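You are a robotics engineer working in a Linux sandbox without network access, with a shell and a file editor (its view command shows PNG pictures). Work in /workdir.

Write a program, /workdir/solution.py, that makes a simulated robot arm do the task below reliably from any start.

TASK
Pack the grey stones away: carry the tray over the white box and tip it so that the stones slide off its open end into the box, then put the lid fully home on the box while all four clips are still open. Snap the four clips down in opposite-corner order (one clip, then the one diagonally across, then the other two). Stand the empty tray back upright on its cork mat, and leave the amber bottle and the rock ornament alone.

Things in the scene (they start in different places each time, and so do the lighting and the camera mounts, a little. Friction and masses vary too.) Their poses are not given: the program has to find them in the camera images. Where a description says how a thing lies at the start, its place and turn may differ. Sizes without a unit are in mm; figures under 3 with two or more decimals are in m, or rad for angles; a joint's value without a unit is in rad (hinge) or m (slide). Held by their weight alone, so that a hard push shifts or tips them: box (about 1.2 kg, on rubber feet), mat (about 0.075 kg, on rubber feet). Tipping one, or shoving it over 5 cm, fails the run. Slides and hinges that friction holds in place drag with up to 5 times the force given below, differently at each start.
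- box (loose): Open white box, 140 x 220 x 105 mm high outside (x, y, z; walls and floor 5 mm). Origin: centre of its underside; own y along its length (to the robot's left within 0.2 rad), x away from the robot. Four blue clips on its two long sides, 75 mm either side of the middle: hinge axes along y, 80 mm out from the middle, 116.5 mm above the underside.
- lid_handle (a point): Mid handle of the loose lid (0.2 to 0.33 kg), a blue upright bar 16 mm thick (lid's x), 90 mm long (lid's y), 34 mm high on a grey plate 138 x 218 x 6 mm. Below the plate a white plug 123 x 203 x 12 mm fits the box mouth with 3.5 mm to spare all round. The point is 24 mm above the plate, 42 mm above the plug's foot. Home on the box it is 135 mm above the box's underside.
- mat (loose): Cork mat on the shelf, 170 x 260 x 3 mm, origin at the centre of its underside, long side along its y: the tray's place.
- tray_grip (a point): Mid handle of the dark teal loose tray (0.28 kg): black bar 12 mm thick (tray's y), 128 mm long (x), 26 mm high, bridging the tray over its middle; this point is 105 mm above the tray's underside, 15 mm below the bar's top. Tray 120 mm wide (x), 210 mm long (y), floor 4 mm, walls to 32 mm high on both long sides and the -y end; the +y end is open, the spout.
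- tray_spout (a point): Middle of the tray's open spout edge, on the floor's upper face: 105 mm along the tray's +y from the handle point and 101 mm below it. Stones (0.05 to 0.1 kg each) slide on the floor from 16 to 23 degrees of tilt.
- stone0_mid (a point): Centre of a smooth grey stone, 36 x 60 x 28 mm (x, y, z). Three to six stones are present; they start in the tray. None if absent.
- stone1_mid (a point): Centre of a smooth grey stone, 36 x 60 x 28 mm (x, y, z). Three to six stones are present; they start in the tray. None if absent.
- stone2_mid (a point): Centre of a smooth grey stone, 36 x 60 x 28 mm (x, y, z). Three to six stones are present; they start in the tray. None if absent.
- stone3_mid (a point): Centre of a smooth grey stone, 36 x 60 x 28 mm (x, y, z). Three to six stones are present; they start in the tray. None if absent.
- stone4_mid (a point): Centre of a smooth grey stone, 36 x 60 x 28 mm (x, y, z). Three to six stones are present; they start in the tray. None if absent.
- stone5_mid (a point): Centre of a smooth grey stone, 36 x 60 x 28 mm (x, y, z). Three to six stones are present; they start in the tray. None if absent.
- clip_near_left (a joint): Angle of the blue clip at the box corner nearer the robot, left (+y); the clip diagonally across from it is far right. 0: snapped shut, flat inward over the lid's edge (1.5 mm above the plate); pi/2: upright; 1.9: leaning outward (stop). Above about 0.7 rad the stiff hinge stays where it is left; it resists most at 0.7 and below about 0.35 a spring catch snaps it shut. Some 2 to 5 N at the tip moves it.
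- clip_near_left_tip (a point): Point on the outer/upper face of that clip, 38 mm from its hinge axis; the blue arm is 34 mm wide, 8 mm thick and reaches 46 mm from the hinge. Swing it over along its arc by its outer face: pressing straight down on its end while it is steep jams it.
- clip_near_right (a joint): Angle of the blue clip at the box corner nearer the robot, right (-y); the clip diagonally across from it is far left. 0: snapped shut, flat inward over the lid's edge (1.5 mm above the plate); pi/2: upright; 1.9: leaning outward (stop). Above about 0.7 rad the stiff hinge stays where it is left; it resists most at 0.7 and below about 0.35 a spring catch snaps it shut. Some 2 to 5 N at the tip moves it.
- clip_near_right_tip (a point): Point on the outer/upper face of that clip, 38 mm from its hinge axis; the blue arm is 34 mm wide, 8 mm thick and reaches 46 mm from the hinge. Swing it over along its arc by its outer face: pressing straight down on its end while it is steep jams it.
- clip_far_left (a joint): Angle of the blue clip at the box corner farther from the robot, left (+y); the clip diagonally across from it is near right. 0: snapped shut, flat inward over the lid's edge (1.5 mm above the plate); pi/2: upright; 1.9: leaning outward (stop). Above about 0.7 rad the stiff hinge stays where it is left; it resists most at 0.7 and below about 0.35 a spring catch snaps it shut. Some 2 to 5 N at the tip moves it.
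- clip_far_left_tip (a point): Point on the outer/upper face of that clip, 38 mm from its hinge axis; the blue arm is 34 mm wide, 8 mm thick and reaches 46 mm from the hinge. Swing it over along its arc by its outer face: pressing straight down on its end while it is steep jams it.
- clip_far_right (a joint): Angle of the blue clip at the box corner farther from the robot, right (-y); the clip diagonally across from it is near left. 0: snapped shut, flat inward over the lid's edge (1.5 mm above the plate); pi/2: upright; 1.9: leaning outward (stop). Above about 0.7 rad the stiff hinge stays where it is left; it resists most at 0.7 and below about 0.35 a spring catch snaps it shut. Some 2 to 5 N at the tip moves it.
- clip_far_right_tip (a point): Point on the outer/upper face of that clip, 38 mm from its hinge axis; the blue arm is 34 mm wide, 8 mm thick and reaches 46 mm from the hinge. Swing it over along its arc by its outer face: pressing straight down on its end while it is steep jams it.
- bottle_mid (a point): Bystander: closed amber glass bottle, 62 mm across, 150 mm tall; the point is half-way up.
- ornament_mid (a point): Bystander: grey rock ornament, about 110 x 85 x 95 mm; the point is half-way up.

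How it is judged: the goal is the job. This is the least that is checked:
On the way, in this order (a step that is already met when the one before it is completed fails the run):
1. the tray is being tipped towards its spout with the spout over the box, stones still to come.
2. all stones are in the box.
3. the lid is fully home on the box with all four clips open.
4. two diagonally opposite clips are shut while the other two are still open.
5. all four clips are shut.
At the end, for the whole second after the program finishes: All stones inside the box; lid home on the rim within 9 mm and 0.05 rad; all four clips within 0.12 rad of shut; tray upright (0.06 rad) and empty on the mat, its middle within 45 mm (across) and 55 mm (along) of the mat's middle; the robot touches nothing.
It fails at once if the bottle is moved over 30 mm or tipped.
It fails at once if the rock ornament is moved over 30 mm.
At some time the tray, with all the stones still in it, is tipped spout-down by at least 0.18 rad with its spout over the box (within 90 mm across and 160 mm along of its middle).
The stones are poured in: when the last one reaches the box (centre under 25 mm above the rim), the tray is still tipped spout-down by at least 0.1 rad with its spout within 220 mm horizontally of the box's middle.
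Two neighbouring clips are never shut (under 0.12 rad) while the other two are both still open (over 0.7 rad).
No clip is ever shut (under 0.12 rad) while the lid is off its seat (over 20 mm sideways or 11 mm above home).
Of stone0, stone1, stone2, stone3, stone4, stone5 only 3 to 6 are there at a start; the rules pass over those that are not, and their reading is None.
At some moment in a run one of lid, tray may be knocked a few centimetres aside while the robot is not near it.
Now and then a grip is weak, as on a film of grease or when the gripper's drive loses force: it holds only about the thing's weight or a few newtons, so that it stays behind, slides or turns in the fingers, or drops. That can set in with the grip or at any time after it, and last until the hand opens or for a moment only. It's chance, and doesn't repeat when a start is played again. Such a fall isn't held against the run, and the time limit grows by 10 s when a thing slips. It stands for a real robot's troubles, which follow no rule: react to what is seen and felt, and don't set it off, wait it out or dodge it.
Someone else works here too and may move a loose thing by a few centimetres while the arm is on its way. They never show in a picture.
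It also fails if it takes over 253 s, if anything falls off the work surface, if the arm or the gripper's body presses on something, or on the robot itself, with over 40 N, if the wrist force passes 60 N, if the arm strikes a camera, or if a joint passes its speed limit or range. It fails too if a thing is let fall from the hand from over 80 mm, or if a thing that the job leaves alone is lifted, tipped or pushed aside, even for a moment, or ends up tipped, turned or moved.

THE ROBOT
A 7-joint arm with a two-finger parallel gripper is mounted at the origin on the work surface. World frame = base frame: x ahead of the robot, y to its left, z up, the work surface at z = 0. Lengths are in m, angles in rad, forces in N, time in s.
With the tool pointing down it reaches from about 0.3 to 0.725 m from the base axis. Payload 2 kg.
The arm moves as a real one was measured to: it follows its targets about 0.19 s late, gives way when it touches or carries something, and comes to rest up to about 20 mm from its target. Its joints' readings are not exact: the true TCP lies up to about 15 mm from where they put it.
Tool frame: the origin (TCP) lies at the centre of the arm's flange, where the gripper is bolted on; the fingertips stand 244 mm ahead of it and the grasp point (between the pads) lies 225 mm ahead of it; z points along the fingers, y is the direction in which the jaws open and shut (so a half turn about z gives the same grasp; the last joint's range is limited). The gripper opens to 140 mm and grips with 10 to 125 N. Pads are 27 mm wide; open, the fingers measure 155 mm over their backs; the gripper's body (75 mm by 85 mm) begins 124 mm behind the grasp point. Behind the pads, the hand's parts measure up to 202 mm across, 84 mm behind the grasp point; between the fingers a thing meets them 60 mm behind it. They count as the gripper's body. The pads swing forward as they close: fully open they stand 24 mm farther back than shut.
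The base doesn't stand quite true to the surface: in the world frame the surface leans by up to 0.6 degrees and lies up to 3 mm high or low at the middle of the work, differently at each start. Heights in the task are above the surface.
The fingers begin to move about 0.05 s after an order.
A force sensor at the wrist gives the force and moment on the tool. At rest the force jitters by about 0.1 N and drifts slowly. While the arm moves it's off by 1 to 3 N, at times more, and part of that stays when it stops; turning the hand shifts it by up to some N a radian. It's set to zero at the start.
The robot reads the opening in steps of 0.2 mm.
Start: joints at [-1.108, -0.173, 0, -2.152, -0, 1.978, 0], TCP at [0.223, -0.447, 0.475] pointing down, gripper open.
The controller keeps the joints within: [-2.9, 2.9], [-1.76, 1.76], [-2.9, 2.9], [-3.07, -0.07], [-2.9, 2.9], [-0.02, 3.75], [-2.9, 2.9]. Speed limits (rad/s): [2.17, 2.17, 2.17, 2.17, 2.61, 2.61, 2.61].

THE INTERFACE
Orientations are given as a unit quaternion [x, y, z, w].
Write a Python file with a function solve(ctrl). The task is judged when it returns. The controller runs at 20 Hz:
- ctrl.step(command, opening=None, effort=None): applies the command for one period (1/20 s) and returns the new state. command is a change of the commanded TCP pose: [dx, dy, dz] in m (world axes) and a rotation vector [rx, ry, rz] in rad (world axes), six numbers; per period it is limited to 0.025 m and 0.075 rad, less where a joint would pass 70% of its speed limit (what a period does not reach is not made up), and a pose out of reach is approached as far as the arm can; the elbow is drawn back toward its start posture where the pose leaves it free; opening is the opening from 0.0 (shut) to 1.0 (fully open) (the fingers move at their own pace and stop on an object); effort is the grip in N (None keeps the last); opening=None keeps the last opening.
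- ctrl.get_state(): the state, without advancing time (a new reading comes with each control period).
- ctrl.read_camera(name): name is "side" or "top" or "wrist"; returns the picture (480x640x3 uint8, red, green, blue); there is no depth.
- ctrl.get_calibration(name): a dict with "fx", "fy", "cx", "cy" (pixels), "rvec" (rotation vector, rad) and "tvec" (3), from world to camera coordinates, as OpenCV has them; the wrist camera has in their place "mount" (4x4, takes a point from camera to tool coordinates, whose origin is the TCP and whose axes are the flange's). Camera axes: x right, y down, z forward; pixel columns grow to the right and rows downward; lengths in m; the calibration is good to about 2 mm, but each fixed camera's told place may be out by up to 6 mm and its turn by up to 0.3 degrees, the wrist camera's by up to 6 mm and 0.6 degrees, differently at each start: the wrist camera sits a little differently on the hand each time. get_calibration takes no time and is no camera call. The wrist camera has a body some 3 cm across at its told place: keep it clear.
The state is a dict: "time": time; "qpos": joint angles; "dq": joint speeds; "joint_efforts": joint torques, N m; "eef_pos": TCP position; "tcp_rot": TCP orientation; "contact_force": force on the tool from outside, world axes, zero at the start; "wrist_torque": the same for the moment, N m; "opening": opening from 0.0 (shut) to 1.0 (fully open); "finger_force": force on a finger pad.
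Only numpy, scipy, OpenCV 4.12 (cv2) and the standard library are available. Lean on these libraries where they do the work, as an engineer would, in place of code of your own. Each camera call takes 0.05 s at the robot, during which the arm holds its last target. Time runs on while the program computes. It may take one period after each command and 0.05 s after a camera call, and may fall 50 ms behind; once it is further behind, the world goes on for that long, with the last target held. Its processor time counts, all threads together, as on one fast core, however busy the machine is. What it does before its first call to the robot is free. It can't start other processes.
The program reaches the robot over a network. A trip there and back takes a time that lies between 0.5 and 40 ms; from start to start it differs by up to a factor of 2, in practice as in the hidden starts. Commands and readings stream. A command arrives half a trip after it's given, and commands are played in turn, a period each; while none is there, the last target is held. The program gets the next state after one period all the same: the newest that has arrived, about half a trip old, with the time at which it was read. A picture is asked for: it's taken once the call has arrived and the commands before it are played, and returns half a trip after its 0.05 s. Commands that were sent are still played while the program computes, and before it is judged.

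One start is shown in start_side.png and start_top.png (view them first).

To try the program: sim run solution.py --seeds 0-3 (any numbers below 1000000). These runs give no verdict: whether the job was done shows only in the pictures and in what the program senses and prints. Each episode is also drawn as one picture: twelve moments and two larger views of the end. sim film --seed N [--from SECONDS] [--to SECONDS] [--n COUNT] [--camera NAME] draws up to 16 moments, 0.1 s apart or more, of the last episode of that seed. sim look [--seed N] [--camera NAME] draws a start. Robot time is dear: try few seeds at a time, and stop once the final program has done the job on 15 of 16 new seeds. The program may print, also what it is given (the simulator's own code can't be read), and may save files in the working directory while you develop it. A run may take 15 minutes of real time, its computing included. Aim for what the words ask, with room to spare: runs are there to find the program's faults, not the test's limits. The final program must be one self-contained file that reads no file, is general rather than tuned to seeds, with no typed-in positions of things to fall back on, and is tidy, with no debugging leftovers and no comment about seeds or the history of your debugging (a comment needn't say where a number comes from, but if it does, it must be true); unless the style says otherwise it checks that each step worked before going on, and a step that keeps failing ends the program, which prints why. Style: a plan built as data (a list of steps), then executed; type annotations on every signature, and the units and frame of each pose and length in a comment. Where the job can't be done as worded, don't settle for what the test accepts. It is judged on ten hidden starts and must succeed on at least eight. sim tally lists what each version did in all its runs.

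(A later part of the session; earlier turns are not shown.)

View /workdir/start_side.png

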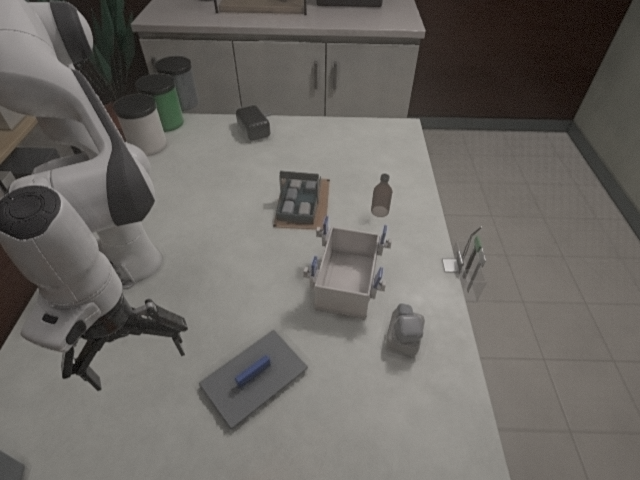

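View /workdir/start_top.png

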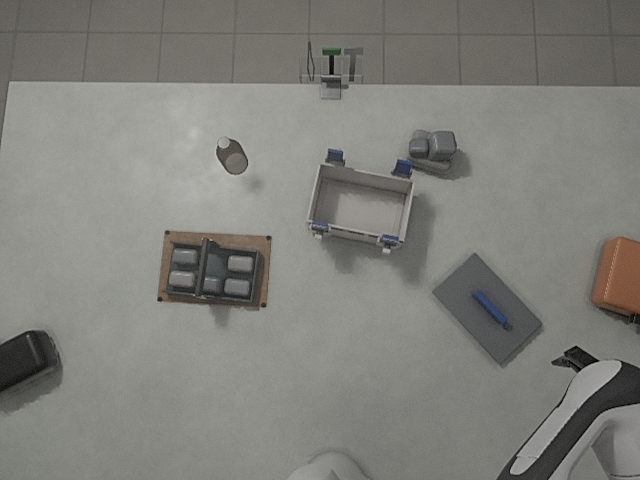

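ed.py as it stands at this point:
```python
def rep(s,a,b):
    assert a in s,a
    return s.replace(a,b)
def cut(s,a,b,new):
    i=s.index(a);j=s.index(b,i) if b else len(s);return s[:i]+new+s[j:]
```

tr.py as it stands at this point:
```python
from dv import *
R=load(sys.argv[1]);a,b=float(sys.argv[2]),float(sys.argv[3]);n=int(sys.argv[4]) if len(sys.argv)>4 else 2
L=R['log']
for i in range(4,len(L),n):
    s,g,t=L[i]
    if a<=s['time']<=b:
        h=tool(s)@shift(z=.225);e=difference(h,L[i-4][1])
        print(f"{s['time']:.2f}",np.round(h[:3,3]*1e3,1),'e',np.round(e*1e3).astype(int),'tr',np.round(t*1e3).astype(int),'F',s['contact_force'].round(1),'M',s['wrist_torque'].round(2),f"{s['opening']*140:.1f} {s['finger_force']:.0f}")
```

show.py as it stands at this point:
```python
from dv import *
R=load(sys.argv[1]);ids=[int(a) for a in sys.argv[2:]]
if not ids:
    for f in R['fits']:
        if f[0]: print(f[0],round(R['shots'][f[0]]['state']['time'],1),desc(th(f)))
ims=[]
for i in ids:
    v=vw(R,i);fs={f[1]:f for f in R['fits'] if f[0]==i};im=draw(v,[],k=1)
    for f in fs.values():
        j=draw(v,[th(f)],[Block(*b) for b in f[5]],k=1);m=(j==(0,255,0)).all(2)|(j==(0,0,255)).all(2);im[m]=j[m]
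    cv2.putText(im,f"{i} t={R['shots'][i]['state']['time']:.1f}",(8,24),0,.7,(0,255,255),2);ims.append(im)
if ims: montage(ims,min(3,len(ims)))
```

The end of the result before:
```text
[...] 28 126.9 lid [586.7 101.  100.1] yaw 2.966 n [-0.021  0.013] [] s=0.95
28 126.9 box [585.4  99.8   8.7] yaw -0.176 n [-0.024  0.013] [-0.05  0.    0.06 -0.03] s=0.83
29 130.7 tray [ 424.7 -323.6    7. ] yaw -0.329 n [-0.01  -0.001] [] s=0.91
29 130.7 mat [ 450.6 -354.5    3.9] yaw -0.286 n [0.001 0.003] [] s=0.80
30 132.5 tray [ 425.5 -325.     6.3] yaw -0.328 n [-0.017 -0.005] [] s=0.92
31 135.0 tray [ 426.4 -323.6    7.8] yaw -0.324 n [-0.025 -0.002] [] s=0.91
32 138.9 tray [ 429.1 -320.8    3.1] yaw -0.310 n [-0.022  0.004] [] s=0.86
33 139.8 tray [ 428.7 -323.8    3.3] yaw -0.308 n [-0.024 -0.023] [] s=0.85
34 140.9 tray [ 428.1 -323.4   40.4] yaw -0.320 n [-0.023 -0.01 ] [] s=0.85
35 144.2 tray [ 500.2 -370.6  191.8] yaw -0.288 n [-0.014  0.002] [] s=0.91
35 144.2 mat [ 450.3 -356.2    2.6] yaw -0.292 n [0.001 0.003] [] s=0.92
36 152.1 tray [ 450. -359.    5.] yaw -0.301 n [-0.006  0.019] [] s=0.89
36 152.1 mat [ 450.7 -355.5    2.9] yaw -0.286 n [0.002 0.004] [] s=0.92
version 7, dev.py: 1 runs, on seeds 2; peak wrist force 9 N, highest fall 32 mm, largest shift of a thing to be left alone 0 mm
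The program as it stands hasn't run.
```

```bash
cd /workdir; cat >> shim.py <<'E'
_rw=refine_widely
def refine_widely(g,v,s,*a,**k):
    r=_rw(g,v,s,*a,**k); _REC['fits'].append((v[0].id,r.name,r.pose,r.angles,r.support,[tuple(b) for b in s])); return r
E
python3 - <<'E'
from ed import *
s=open('show.py').read()
s=rep(s,"for f in R['fits']:\n        if f[0]:","for f in {f[:2]:f for f in R['fits']}.values():\n        if f[0]:")
open('show.py','w').write(s)
E
python3 show.py 2 9 13 19 21 22 23 24 26 28; python3 tr.py 2 91 97 3;python3 tr.py 2 101 106 3; python3 tr.py 2 24 34 8
```

View /workdir/m.png

View /workdir/pics/film_19_2.png

```text
91.07 [527.2 190.8 203.3] e [-1  2 -1  2  3  5] tr [ 1  0  5  6 -8 -2] F [-0.2 -0.3  0.3] M [ 0.1  -0.06 -0.  ] 70.0 0
91.22 [527.6 190.5 203.5] e [-1  1 -1  2  2  4] tr [ 1 -1  5  6 -9 -3] F [-0.2 -0.4  0.3] M [ 0.1  -0.03  0.01] 70.0 0
91.37 [528.2 189.6 201.9] e [ 0  1 -2  2  0  3] tr [ 1 -1  5  5 -9 -4] F [-0.2 -0.6  0.7] M [ 0.1  -0.05  0.01] 70.0 0
91.52 [528.1 188.3 196.3] e [ 0 -1 -1  2 -1  1] tr [ 1 -1  5  5 -9 -4] F [-0.1  0.   0.5] M [ 0.08 -0.04 -0.  ] 70.0 0
91.67 [527.9 187.8 188.5] e [ 0 -1 -2  2 -1  0] tr [ 1 -1  5  5 -9 -4] F [-0.2 -0.5 -0.1] M [ 0.09 -0.05  0.  ] 70.0 0
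91.82 [527.9 188.  180.9] e [ 0 -1 -2  2  0  0] tr [ 1 -1  5  5 -9 -4] F [-0.2 -0.2  0.3] M [ 0.1  -0.04  0.01] 70.0 0
91.97 [527.7 188.3 173.9] e [-1 -1 -2  1  1  0] tr [ 1 -1  5  5 -9 -4] F [-0.5 -0.2 -0.4] M [ 0.1  -0.05  0.  ] 70.0 0
92.12 [527.5 188.5 170.7] e [-1 -1 -1  1  2  1] tr [ 1 -1  5  5 -9 -4] F [-0.4 -0.4 -0.4] M [ 0.1  -0.05  0.01] 70.0 0
92.27 [527.6 188.4 170.6] e [-1 -1 -1  1  2  0] tr [ 1 -1  5  5 -9 -4] F [-0.3 -0.3 -0.2] M [ 0.11 -0.04 -0.  ] 70.0 0
92.42 [530.3 187.7 171.9] e [ 0 -1  0  2 -1 -2] tr [  2  -1   5   5 -10  -4] F [-0.2 -0.3 -0.1] M [ 0.1  -0.01  0.  ] 70.0 0
92.57 [534.5 186.3 173. ] e [-1 -2  1  2 -2 -5] tr [ 2  0  5  4 -9 -3] F [-2.9  2.2  0.8] M [ 1.06  0.9  -0.08] 70.0 2
92.72 [534.7 186.5 172.7] e [-5  0  1 -1  5 -4] tr [ 3  0  5  4 -9 -2] F [-3.1  1.2  1.6] M [ 0.6   0.97 -0.03] 70.0 2
92.87 [534.7 186.6 172.6] e [-5  0  1 -2  8 -3] tr [  5   0   5   4 -11  -1] F [-3.1  1.2  1.4] M [ 0.47  1.04 -0.01] 70.0 2
93.02 [534.8 186.6 172.6] e [-6  0  1 -3 10 -2] tr [  6   0   5   5 -13  -1] F [-4.1  1.   1.7] M [ 0.51  1.3  -0.02] 70.0 2
93.17 [535.1 186.6 172.5] e [-6  0  0 -4 12 -1] tr [  8   0   5   5 -16  -1] F [-5.   1.3  1.6] M [ 0.55  1.59 -0.03] 70.0 2
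93.32 [537.7 186.1 173.3] e [-6  0  1 -3 11 -1] tr [ 10   0   5   6 -19  -1] F [-5.2  1.   1.9] M [ 0.55  1.58 -0.02] 70.0 2
93.47 [543.2 185.1 174.5] e [-3 -1  1 -2  7 -1] tr [ 11   0   5   6 -21  -1] F [-5.3  0.8  1.7] M [0.51 1.5  0.  ] 70.0 2
93.62 [548.1 184.3 174.9] e [-3 -1  1 -2  7  0] tr [ 12   0   4   6 -23  -1] F [-6.1  0.7  2.7] M [ 0.54  1.9  -0.  ] 70.0 3
93.77 [553.8 183.2 174.6] e [-2 -1  1 -2  7  0] tr [ 13   0   4   7 -24  -1] F [-5.4  0.2  2.5] M [0.47 1.8  0.01] 70.0 3
93.92 [560.6 182.  172.9] e [-1 -1  1 -2  5  0] tr [ 14   0   4   7 -25  -1] F [-5.5  0.9  2.6] M [0.5  1.69 0.  ] 70.0 3
94.07 [566.9 181.  169.8] e [-1 -1  1 -2  6  0] tr [ 15   0   3   7 -26  -1] F [-4.6  0.8  2.6] M [0.49 1.68 0.  ] 70.0 3
94.22 [572.1 180.2 165.9] e [-1  0  0 -3  7  0] tr [ 15   0   3   7 -27  -1] F [-6.6  0.7  5.6] M [0.49 2.3  0.02] 70.0 4
94.37 [575.  179.7 162.9] e [-2  0  2 -4  8  1] tr [ 16   0   2   8 -29  -1] F [-6.1  0.6  4.8] M [0.46 2.2  0.02] 70.0 4
94.52 [578.5 179.2 158.1] e [-2  0  1 -3  6  1] tr [ 17   0   2   8 -30  -1] F [-5.7  0.8  4. ] M [0.38 1.85 0.02] 70.0 2
94.67 [582.9 178.7 152.1] e [ 0  0 -1 -2  1  1] tr [ 17   0   1   9 -31  -1] F [-3.6 -0.   3.1] M [0.21 1.31 0.04] 70.0 2
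94.82 [589.9 177.9 148.4] e [  6  -1  -1   1 -10   0] tr [ 16   0   1   9 -31  -1] F [-2.5 -0.3  2. ] M [0.16 0.73 0.03] 70.0 1
94.97 [593.6 177.4 146.1] e [  9  -1  -2   2 -15  -1] tr [ 14   0   1   9 -27  -1] F [-1.8 -0.3  2.2] M [0.2  0.61 0.02] 70.0 1
95.12 [593.8 177.3 145.5] e [  9  -1  -1   2 -15  -1] tr [ 13   0   2   9 -24  -1] F [-1.6 -0.3  2.6] M [0.16 0.62 0.03] 70.0 1
95.27 [593.8 177.4 145.5] e [  9  -1  -1   2 -15  -1] tr [ 13   0   2   9 -24  -1] F [-1.9 -0.2  2.7] M [0.12 0.63 0.03] 70.0 1
95.42 [593.8 177.3 145.5] e [  9  -1  -1   2 -15  -1] tr [ 13   0   2   9 -24  -1] F [-1.8  0.   2.6] M [0.12 0.61 0.03] 70.0 1
95.57 [595.5 177.2 145.8] e [ 11  -1  -1   3 -20  -2] tr [ 13   0   2   9 -24  -1] F [-0.9  0.2  1.1] M [0.2  0.27 0.01] 70.0 1
95.72 [598.3 175.9 147.3] e [ 5 -1  1  2 -9 -2] tr [ 12   0   2   9 -23  -1] F [-0.9 -0.7 -0.2] M [0.08 0.   0.01] 70.0 0
95.87 [602.5 176.4 152.7] e [  9  -1   2   3 -16  -2] tr [ 11   0   2   9 -22  -1] F [-0.5 -0.4 -0. ] M [0.11 0.   0.01] 70.0 0
96.02 [604.3 176.8 164. ] e [ 11  -1   1   3 -15  -2] tr [ 11   0   2   8 -21  -1] F [-0.2 -0.4 -1.1] M [ 0.09 -0.01  0.  ] 70.0 0
96.17 [604.8 176.6 181.9] e [ 11  -1   2   2 -15  -2] tr [ 10   0   3   8 -20  -1] F [ 0.2 -0.5 -0.5] M [0.1  0.   0.01] 70.0 0
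96.32 [604.2 176.2 200.2] e [ 10  -1   3   2 -16  -2] tr [  9   0   3   8 -18   0] F [-0.  -0.9  0.6] M [0.1  0.   0.01] 70.0 0
96.47 [603.  175.6 212.1] e [  9  -2   3   2 -17  -2] tr [  7   1   3   8 -15   0] F [-0.7 -0.4  0.3] M [0.09 0.01 0.01] 70.0 0
96.62 [601.4 175.1 215.4] e [  8  -2   1   1 -14  -3] tr [  4   1   3   8 -11   0] F [-0.4 -0.4  0.4] M [0.08 0.03 0.01] 90.3 0
96.77 [599.6 174.5 214.8] e [ 6 -3  0 -1 -9 -2] tr [ 2  2  2  8 -7  1] F [-0.2 -0.6 -0.1] M [0.1  0.03 0.  ] 127.7 0
96.92 [597.8 173.6 214.3] e [ 4 -3 -1 -3 -4  0] tr [ 1  2  2  8 -6  1] F [-0.4 -0.1 -0.1] M [ 0.15 -0.03  0.01] 140.0 0
101.08 [631.8  18.1 204.3] e [ 3  1  0  3 -5 -1] tr [-1  2  6  8 -3  2] F [-0.3 -0.3 -0.2] M [ 0.07 -0.04  0.01] 70.0 0
101.23 [631.8  18.  204.3] e [ 3  1  0  4 -5 -1] tr [-2  2  6  7 -2  2] F [-0.3 -0.3  0.1] M [ 0.08 -0.04  0.01] 70.0 0
101.38 [630.4  18.  202.6] e [ 1  1 -2  4 -1 -1] tr [-2  2  6  6 -1  2] F [ 0.3 -0.7  0.4] M [ 0.07 -0.05  0.  ] 70.0 0
101.53 [627.7  17.9 196.5] e [-1  1  0  5  4 -1] tr [-2  1  6  6 -1  2] F [-0.5 -0.3  0. ] M [ 0.07 -0.04  0.01] 70.0 0
101.68 [626.7  18.  188.8] e [-2  1 -1  5  5 -1] tr [-2  1  6  5 -2  2] F [-0.2 -0.9  0.2] M [ 0.08 -0.05  0.02] 70.0 0
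101.83 [626.6  18.1 181.1] e [-2  1 -1  5  5 -1] tr [-1  1  6  4 -3  2] F [-0.4 -0.4 -0.3] M [ 0.08 -0.05  0.01] 70.0 0
101.98 [626.8  18.1 177.4] e [-2  1  0  5  6 -1] tr [-1  1  6  3 -4  2] F [-0.2 -0.3 -0.5] M [ 0.07 -0.06  0.  ] 70.0 0
102.13 [627.4  18.2 177.3] e [-2  1  0  5  4 -1] tr [ 0  1  6  2 -5  2] F [-0.5 -0.6  0.2] M [ 0.07 -0.06  0.01] 70.0 0
102.28 [626.3  18.9 177.2] e [-1  2  0  6  3  0] tr [ 0  0  6  1 -6  2] F [-0.2 -0.7 -0.1] M [ 0.07 -0.09  0.01] 70.0 0
102.43 [622.   20.  177.3] e [0 2 0 7 3 2] tr [-1  0  6 -1 -6  2] F [ 0.2 -0.3 -0.5] M [ 0.07 -0.04  0.  ] 70.0 0
102.58 [619.4  20.2 177.8] e [ 2  1  1  5 -1  5] tr [-1  0  6 -2 -7  1] F [ 1.  -0.4 -0.8] M [ 0.12 -0.45  0.01] 70.0 1
102.73 [619.4  20.3 177.7] e [ 2  1  1  3 -5  5] tr [-1 -1  6 -4 -6  0] F [ 1.3 -0.4 -0.4] M [ 0.19 -0.47  0.02] 70.0 1
102.88 [619.4  20.4 177.6] e [ 2  1  1  1 -6  3] tr [-2 -1  6 -4 -5 -1] F [ 1.4 -0.4 -0.6] M [ 0.23 -0.6   0.04] 70.0 1
103.03 [619.1  20.4 177.6] e [ 3  1  1  0 -8  2] tr [-3 -1  6 -4 -3 -2] F [ 2.1 -0.4 -0.7] M [ 0.26 -0.73  0.05] 70.0 1
103.18 [617.3  20.8 177.9] e [ 3  1  1 -2 -8  2] tr [-4 -1  5 -4 -2 -2] F [ 2.1  0.2 -0.5] M [ 0.29 -0.77  0.04] 70.0 1
103.33 [613.8  21.3 178.2] e [ 3  1  1 -3 -7  3] tr [-5 -1  5 -4  0 -2] F [ 2.4  0.5 -0.8] M [ 0.34 -0.82  0.06] 70.0 1
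103.48 [609.8  22.  178.3] e [ 3  1  1 -4 -8  3] tr [-6 -1  5 -3  2 -3] F [ 2.5  0.5 -0.2] M [ 0.34 -0.94  0.06] 70.0 1
103.63 [604.8  22.9 177.8] e [ 2  1  2 -4 -9  3] tr [-7 -1  5 -2  3 -3] F [2.5 0.8 0.4] M [ 0.33 -0.95  0.05] 70.0 1
103.78 [598.9  23.9 176.4] e [ 2  1  2 -3 -9  3] tr [-8 -1  4 -2  5 -4] F [2.5 0.7 0.7] M [ 0.36 -0.92  0.05] 70.0 1
103.93 [592.8  25.  173.8] e [ 1  1  3 -2 -8  2] tr [-8 -2  3 -1  7 -4] F [ 2.2 -0.1  1.9] M [ 0.4  -0.82  0.05] 70.0 1
104.08 [587.1  26.1 170. ] e [ 0  1  3 -1 -6  2] tr [-9 -2  2 -1  8 -4] F [2.1 0.3 2.8] M [ 0.4  -0.79  0.05] 70.0 2
104.23 [584.5  26.6 167.6] e [  1   1   5  -1 -11   2] tr [-9 -2  1 -1  9 -5] F [2.  0.8 5. ] M [ 0.35 -0.96  0.04] 70.0 2
104.38 [583.   27.  165.9] e [  2   1   8   0 -15   2] tr [-9 -2 -1 -1 12 -5] F [1.6 0.7 6.6] M [ 0.35 -0.86  0.05] 70.0 3
104.53 [579.9  27.5 162.4] e [  0   1   8   0 -11   2] tr [-10  -2  -3  -1  16  -5] F [1.1 1.7 5.4] M [ 0.6  -0.55  0.06] 70.0 2
104.68 [575.9  28.2 156.1] e [-3  2  4  0 -6  3] tr [-10  -3  -5  -1  18  -5] F [2.1 0.9 2.1] M [ 0.66 -0.87  0.08] 70.0 1
104.83 [572.   27.9 149. ] e [-6  2 -1 -1  4  2] tr [-9 -3 -6 -1 19 -6] F [0.6 0.4 1. ] M [ 0.21 -0.37  0.01] 70.0 1
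104.98 [569.4  26.7 143. ] e [-8  0 -6 -2 14  1] tr [-7 -3 -6 -1 18 -6] F [-2.7  0.7 10.2] M [0.68 0.6  0.09] 70.0 6
105.13 [569.4  26.8 143.1] e [-8  0 -5 -2 14  1] tr [-7 -3 -6 -1 18 -6] F [-3.9  0.3  6. ] M [0.46 0.89 0.06] 70.0 3
105.28 [569.4  26.8 143.1] e [-8  0 -5 -2 14  1] tr [-7 -3 -6 -1 18 -6] F [-3.7  0.5  6.2] M [0.43 0.87 0.04] 70.0 3
105.43 [569.3  26.8 143. ] e [-8  0 -6 -2 14  1] tr [-7 -3 -6 -1 18 -6] F [-2.9  0.5  8.4] M [0.41 0.52 0.04] 70.0 4
105.58 [568.8  26.7 143.4] e [-1  0  0  0  2  0] tr [-7 -3 -6 -1 18 -6] F [1.2 0.2 2.3] M [ 0.26 -0.67  0.03] 70.0 1
105.73 [564.2  26.1 144.9] e [-5 -1 -4 -2 16  0] tr [-7 -3 -5 -1 17 -6] F [-0.6 -0.8 -0.7] M [ 0.11 -0.07  0.02] 70.0 0
105.88 [561.8  25.8 154.9] e [-8 -1 -7 -3 26  0] tr [-7 -3 -4 -1 16 -6] F [-0.5 -0.3 -0.7] M [ 0.11 -0.11 -0.  ] 70.0 0
24.25 [565.3  -5.4 279.3] e [ -2   1  -2 -15   4  -2] tr [  0  -3  14  -7 -15  -5] F [ 0.1  0.1 -5.5] M [ 0.48 -0.26  0.01] 9.8 78
24.65 [567.7   6.  257.7] e [-1  3 -4 -8  3 -2] tr [  1  -3  14  -7 -15  -5] F [ 0.4  0.1 -5.7] M [ 0.88 -0.36  0.  ] 9.8 79
25.05 [568.1   9.4 249.1] e [-2  2 -2  4  2 -1] tr [  2  -4  16  -8 -16  -5] F [ 0.   0.4 -5.9] M [ 1.02 -0.37 -0.01] 9.8 79
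25.45 [569.8   7.  251. ] e [-1 -1  0  2 -3 -5] tr [  3  -4  17  -9 -16  -3] F [-0.2  0.5 -6. ] M [ 0.99 -0.37 -0.  ] 9.8 79
26.44 [571.9   7.8 252.2] e [ 2  0  1  0 -6 -4] tr [  3  -4  17 -10 -13   0] F [ 0.1  0.2 -5.7] M [ 1.02 -0.39  0.01] 9.8 79
26.84 [575.1  10.5 254.7] e [ 1  1  1  3 -4 -2] tr [  3  -4  16 -10 -10   2] F [-0.1  0.1 -5.2] M [ 1.05 -0.43 -0.  ] 9.8 79
27.24 [575.7  10.5 247.1] e [ 2  0  0 -2  3  3] tr [  2  -5  16 -11  -9   2] F [ 0.1  0.3 -5.9] M [ 1.05 -0.44  0.  ] 9.8 78
27.64 [575.3  13.2 232.9] e [ 1  0 -1  0  5  3] tr [  1  -4  15 -11 -11   0] F [ 0.1  0.5 -5.7] M [ 1.14 -0.45  0.  ] 9.8 78
28.04 [576.1  12.1 232.7] e [ 1 -1 -1 -2  2  2] tr [  1  -4  16 -11 -13  -1] F [ 0.3  0.2 -4.2] M [ 0.97 -0.41  0.01] 9.8 79
28.44 [576.5  12.  233.2] e [ 2  0 -1 -3 -1  3] tr [  0  -4  17 -11 -13  -1] F [ 0.   0.6 -3.7] M [ 0.94 -0.32 -0.  ] 9.8 79
28.84 [576.   10.9 237.8] e [ 1  0  3 -4 -3  2] tr [ -1  -4  16 -11 -12  -3] F [ 0.5  0.4 -2.3] M [ 0.96 -0.32 -0.  ] 9.8 79
29.24 [573.6   9.  240.6] e [-1 -1  5 -4 -4  1] tr [ -2  -4  13 -11 -10  -3] F [-0.2  0.  -2.5] M [ 1.04 -0.33  0.  ] 9.8 79
29.64 [571.7   6.4 238.8] e [-2 -1  2 -4 -2  1] tr [ -1  -4  11 -11  -7  -4] F [ 0.   0.3 -2.9] M [ 1.15 -0.35 -0.  ] 9.8 79
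30.04 [572.3   3.8 238.6] e [-1 -1  0 -4  0  1] tr [  0  -4  11 -11  -7  -4] F [-0.2  0.3 -3. ] M [ 1.26 -0.39 -0.01] 9.8 79
30.44 [572.5   1.5 239.7] e [ 0  0  0 -3  0  1] tr [  0  -4  11 -12  -7  -4] F [ 0.   0.4 -2.9] M [ 1.36 -0.4  -0.  ] 9.8 79
30.84 [572.2  -0.5 240.4] e [ 0  0  0 -2 -1  1] tr [  0  -4  11 -13  -6  -4] F [ 0.1  0.6 -3.1] M [ 1.45 -0.41 -0.  ] 9.8 79
31.24 [572.1  -1.9 240.8] e [ 0  0  0 -1 -1  0] tr [  0  -4  11 -13  -6  -4] F [ 0.1  0.3 -2.9] M [ 1.52 -0.43 -0.01] 9.8 79
31.64 [572.1  -2.7 241.1] e [ 0  0  0  1 -1  0] tr [  0  -4  11 -14  -6  -4] F [ 0.2  0.8 -3.2] M [ 1.56 -0.43 -0.  ] 9.8 79
32.04 [572.1  -3.  241.3] e [ 0  0  0  1 -1  0] tr [  0  -4  11 -14  -6  -4] F [-0.   0.9 -3.1] M [ 1.57 -0.44 -0.01] 9.8 79
32.44 [571.2  -3.2 243.6] e [ 0 -1  1 -9  2 -1] tr [  0  -4  11 -14  -5  -4] F [-0.4  0.3 -3.2] M [ 1.59 -0.47  0.01] 9.8 79
32.84 [571.8   8.1 251.9] e [-1  2  0 -5  1  3] tr [  1  -4  11 -15  -5  -4] F [-0.6  1.6 -3. ] M [ 1.88 -0.49 -0.02] 9.8 79
33.24 [575.4   8.6 252.6] e [ 2  1 -1 -1 -3 -1] tr [  1  -4  11 -15  -5  -4] F [-0.2  0.1 -3. ] M [ 1.89 -0.51  0.  ] 9.8 79
33.71 [575.1   7.9 254. ] e [ 2  0  0 -5 -4 -3] tr [ -1  -4  11 -14  -3  -3] F [-0.1  0.2 -2.9] M [ 1.92 -0.51  0.  ] 9.8 79
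```

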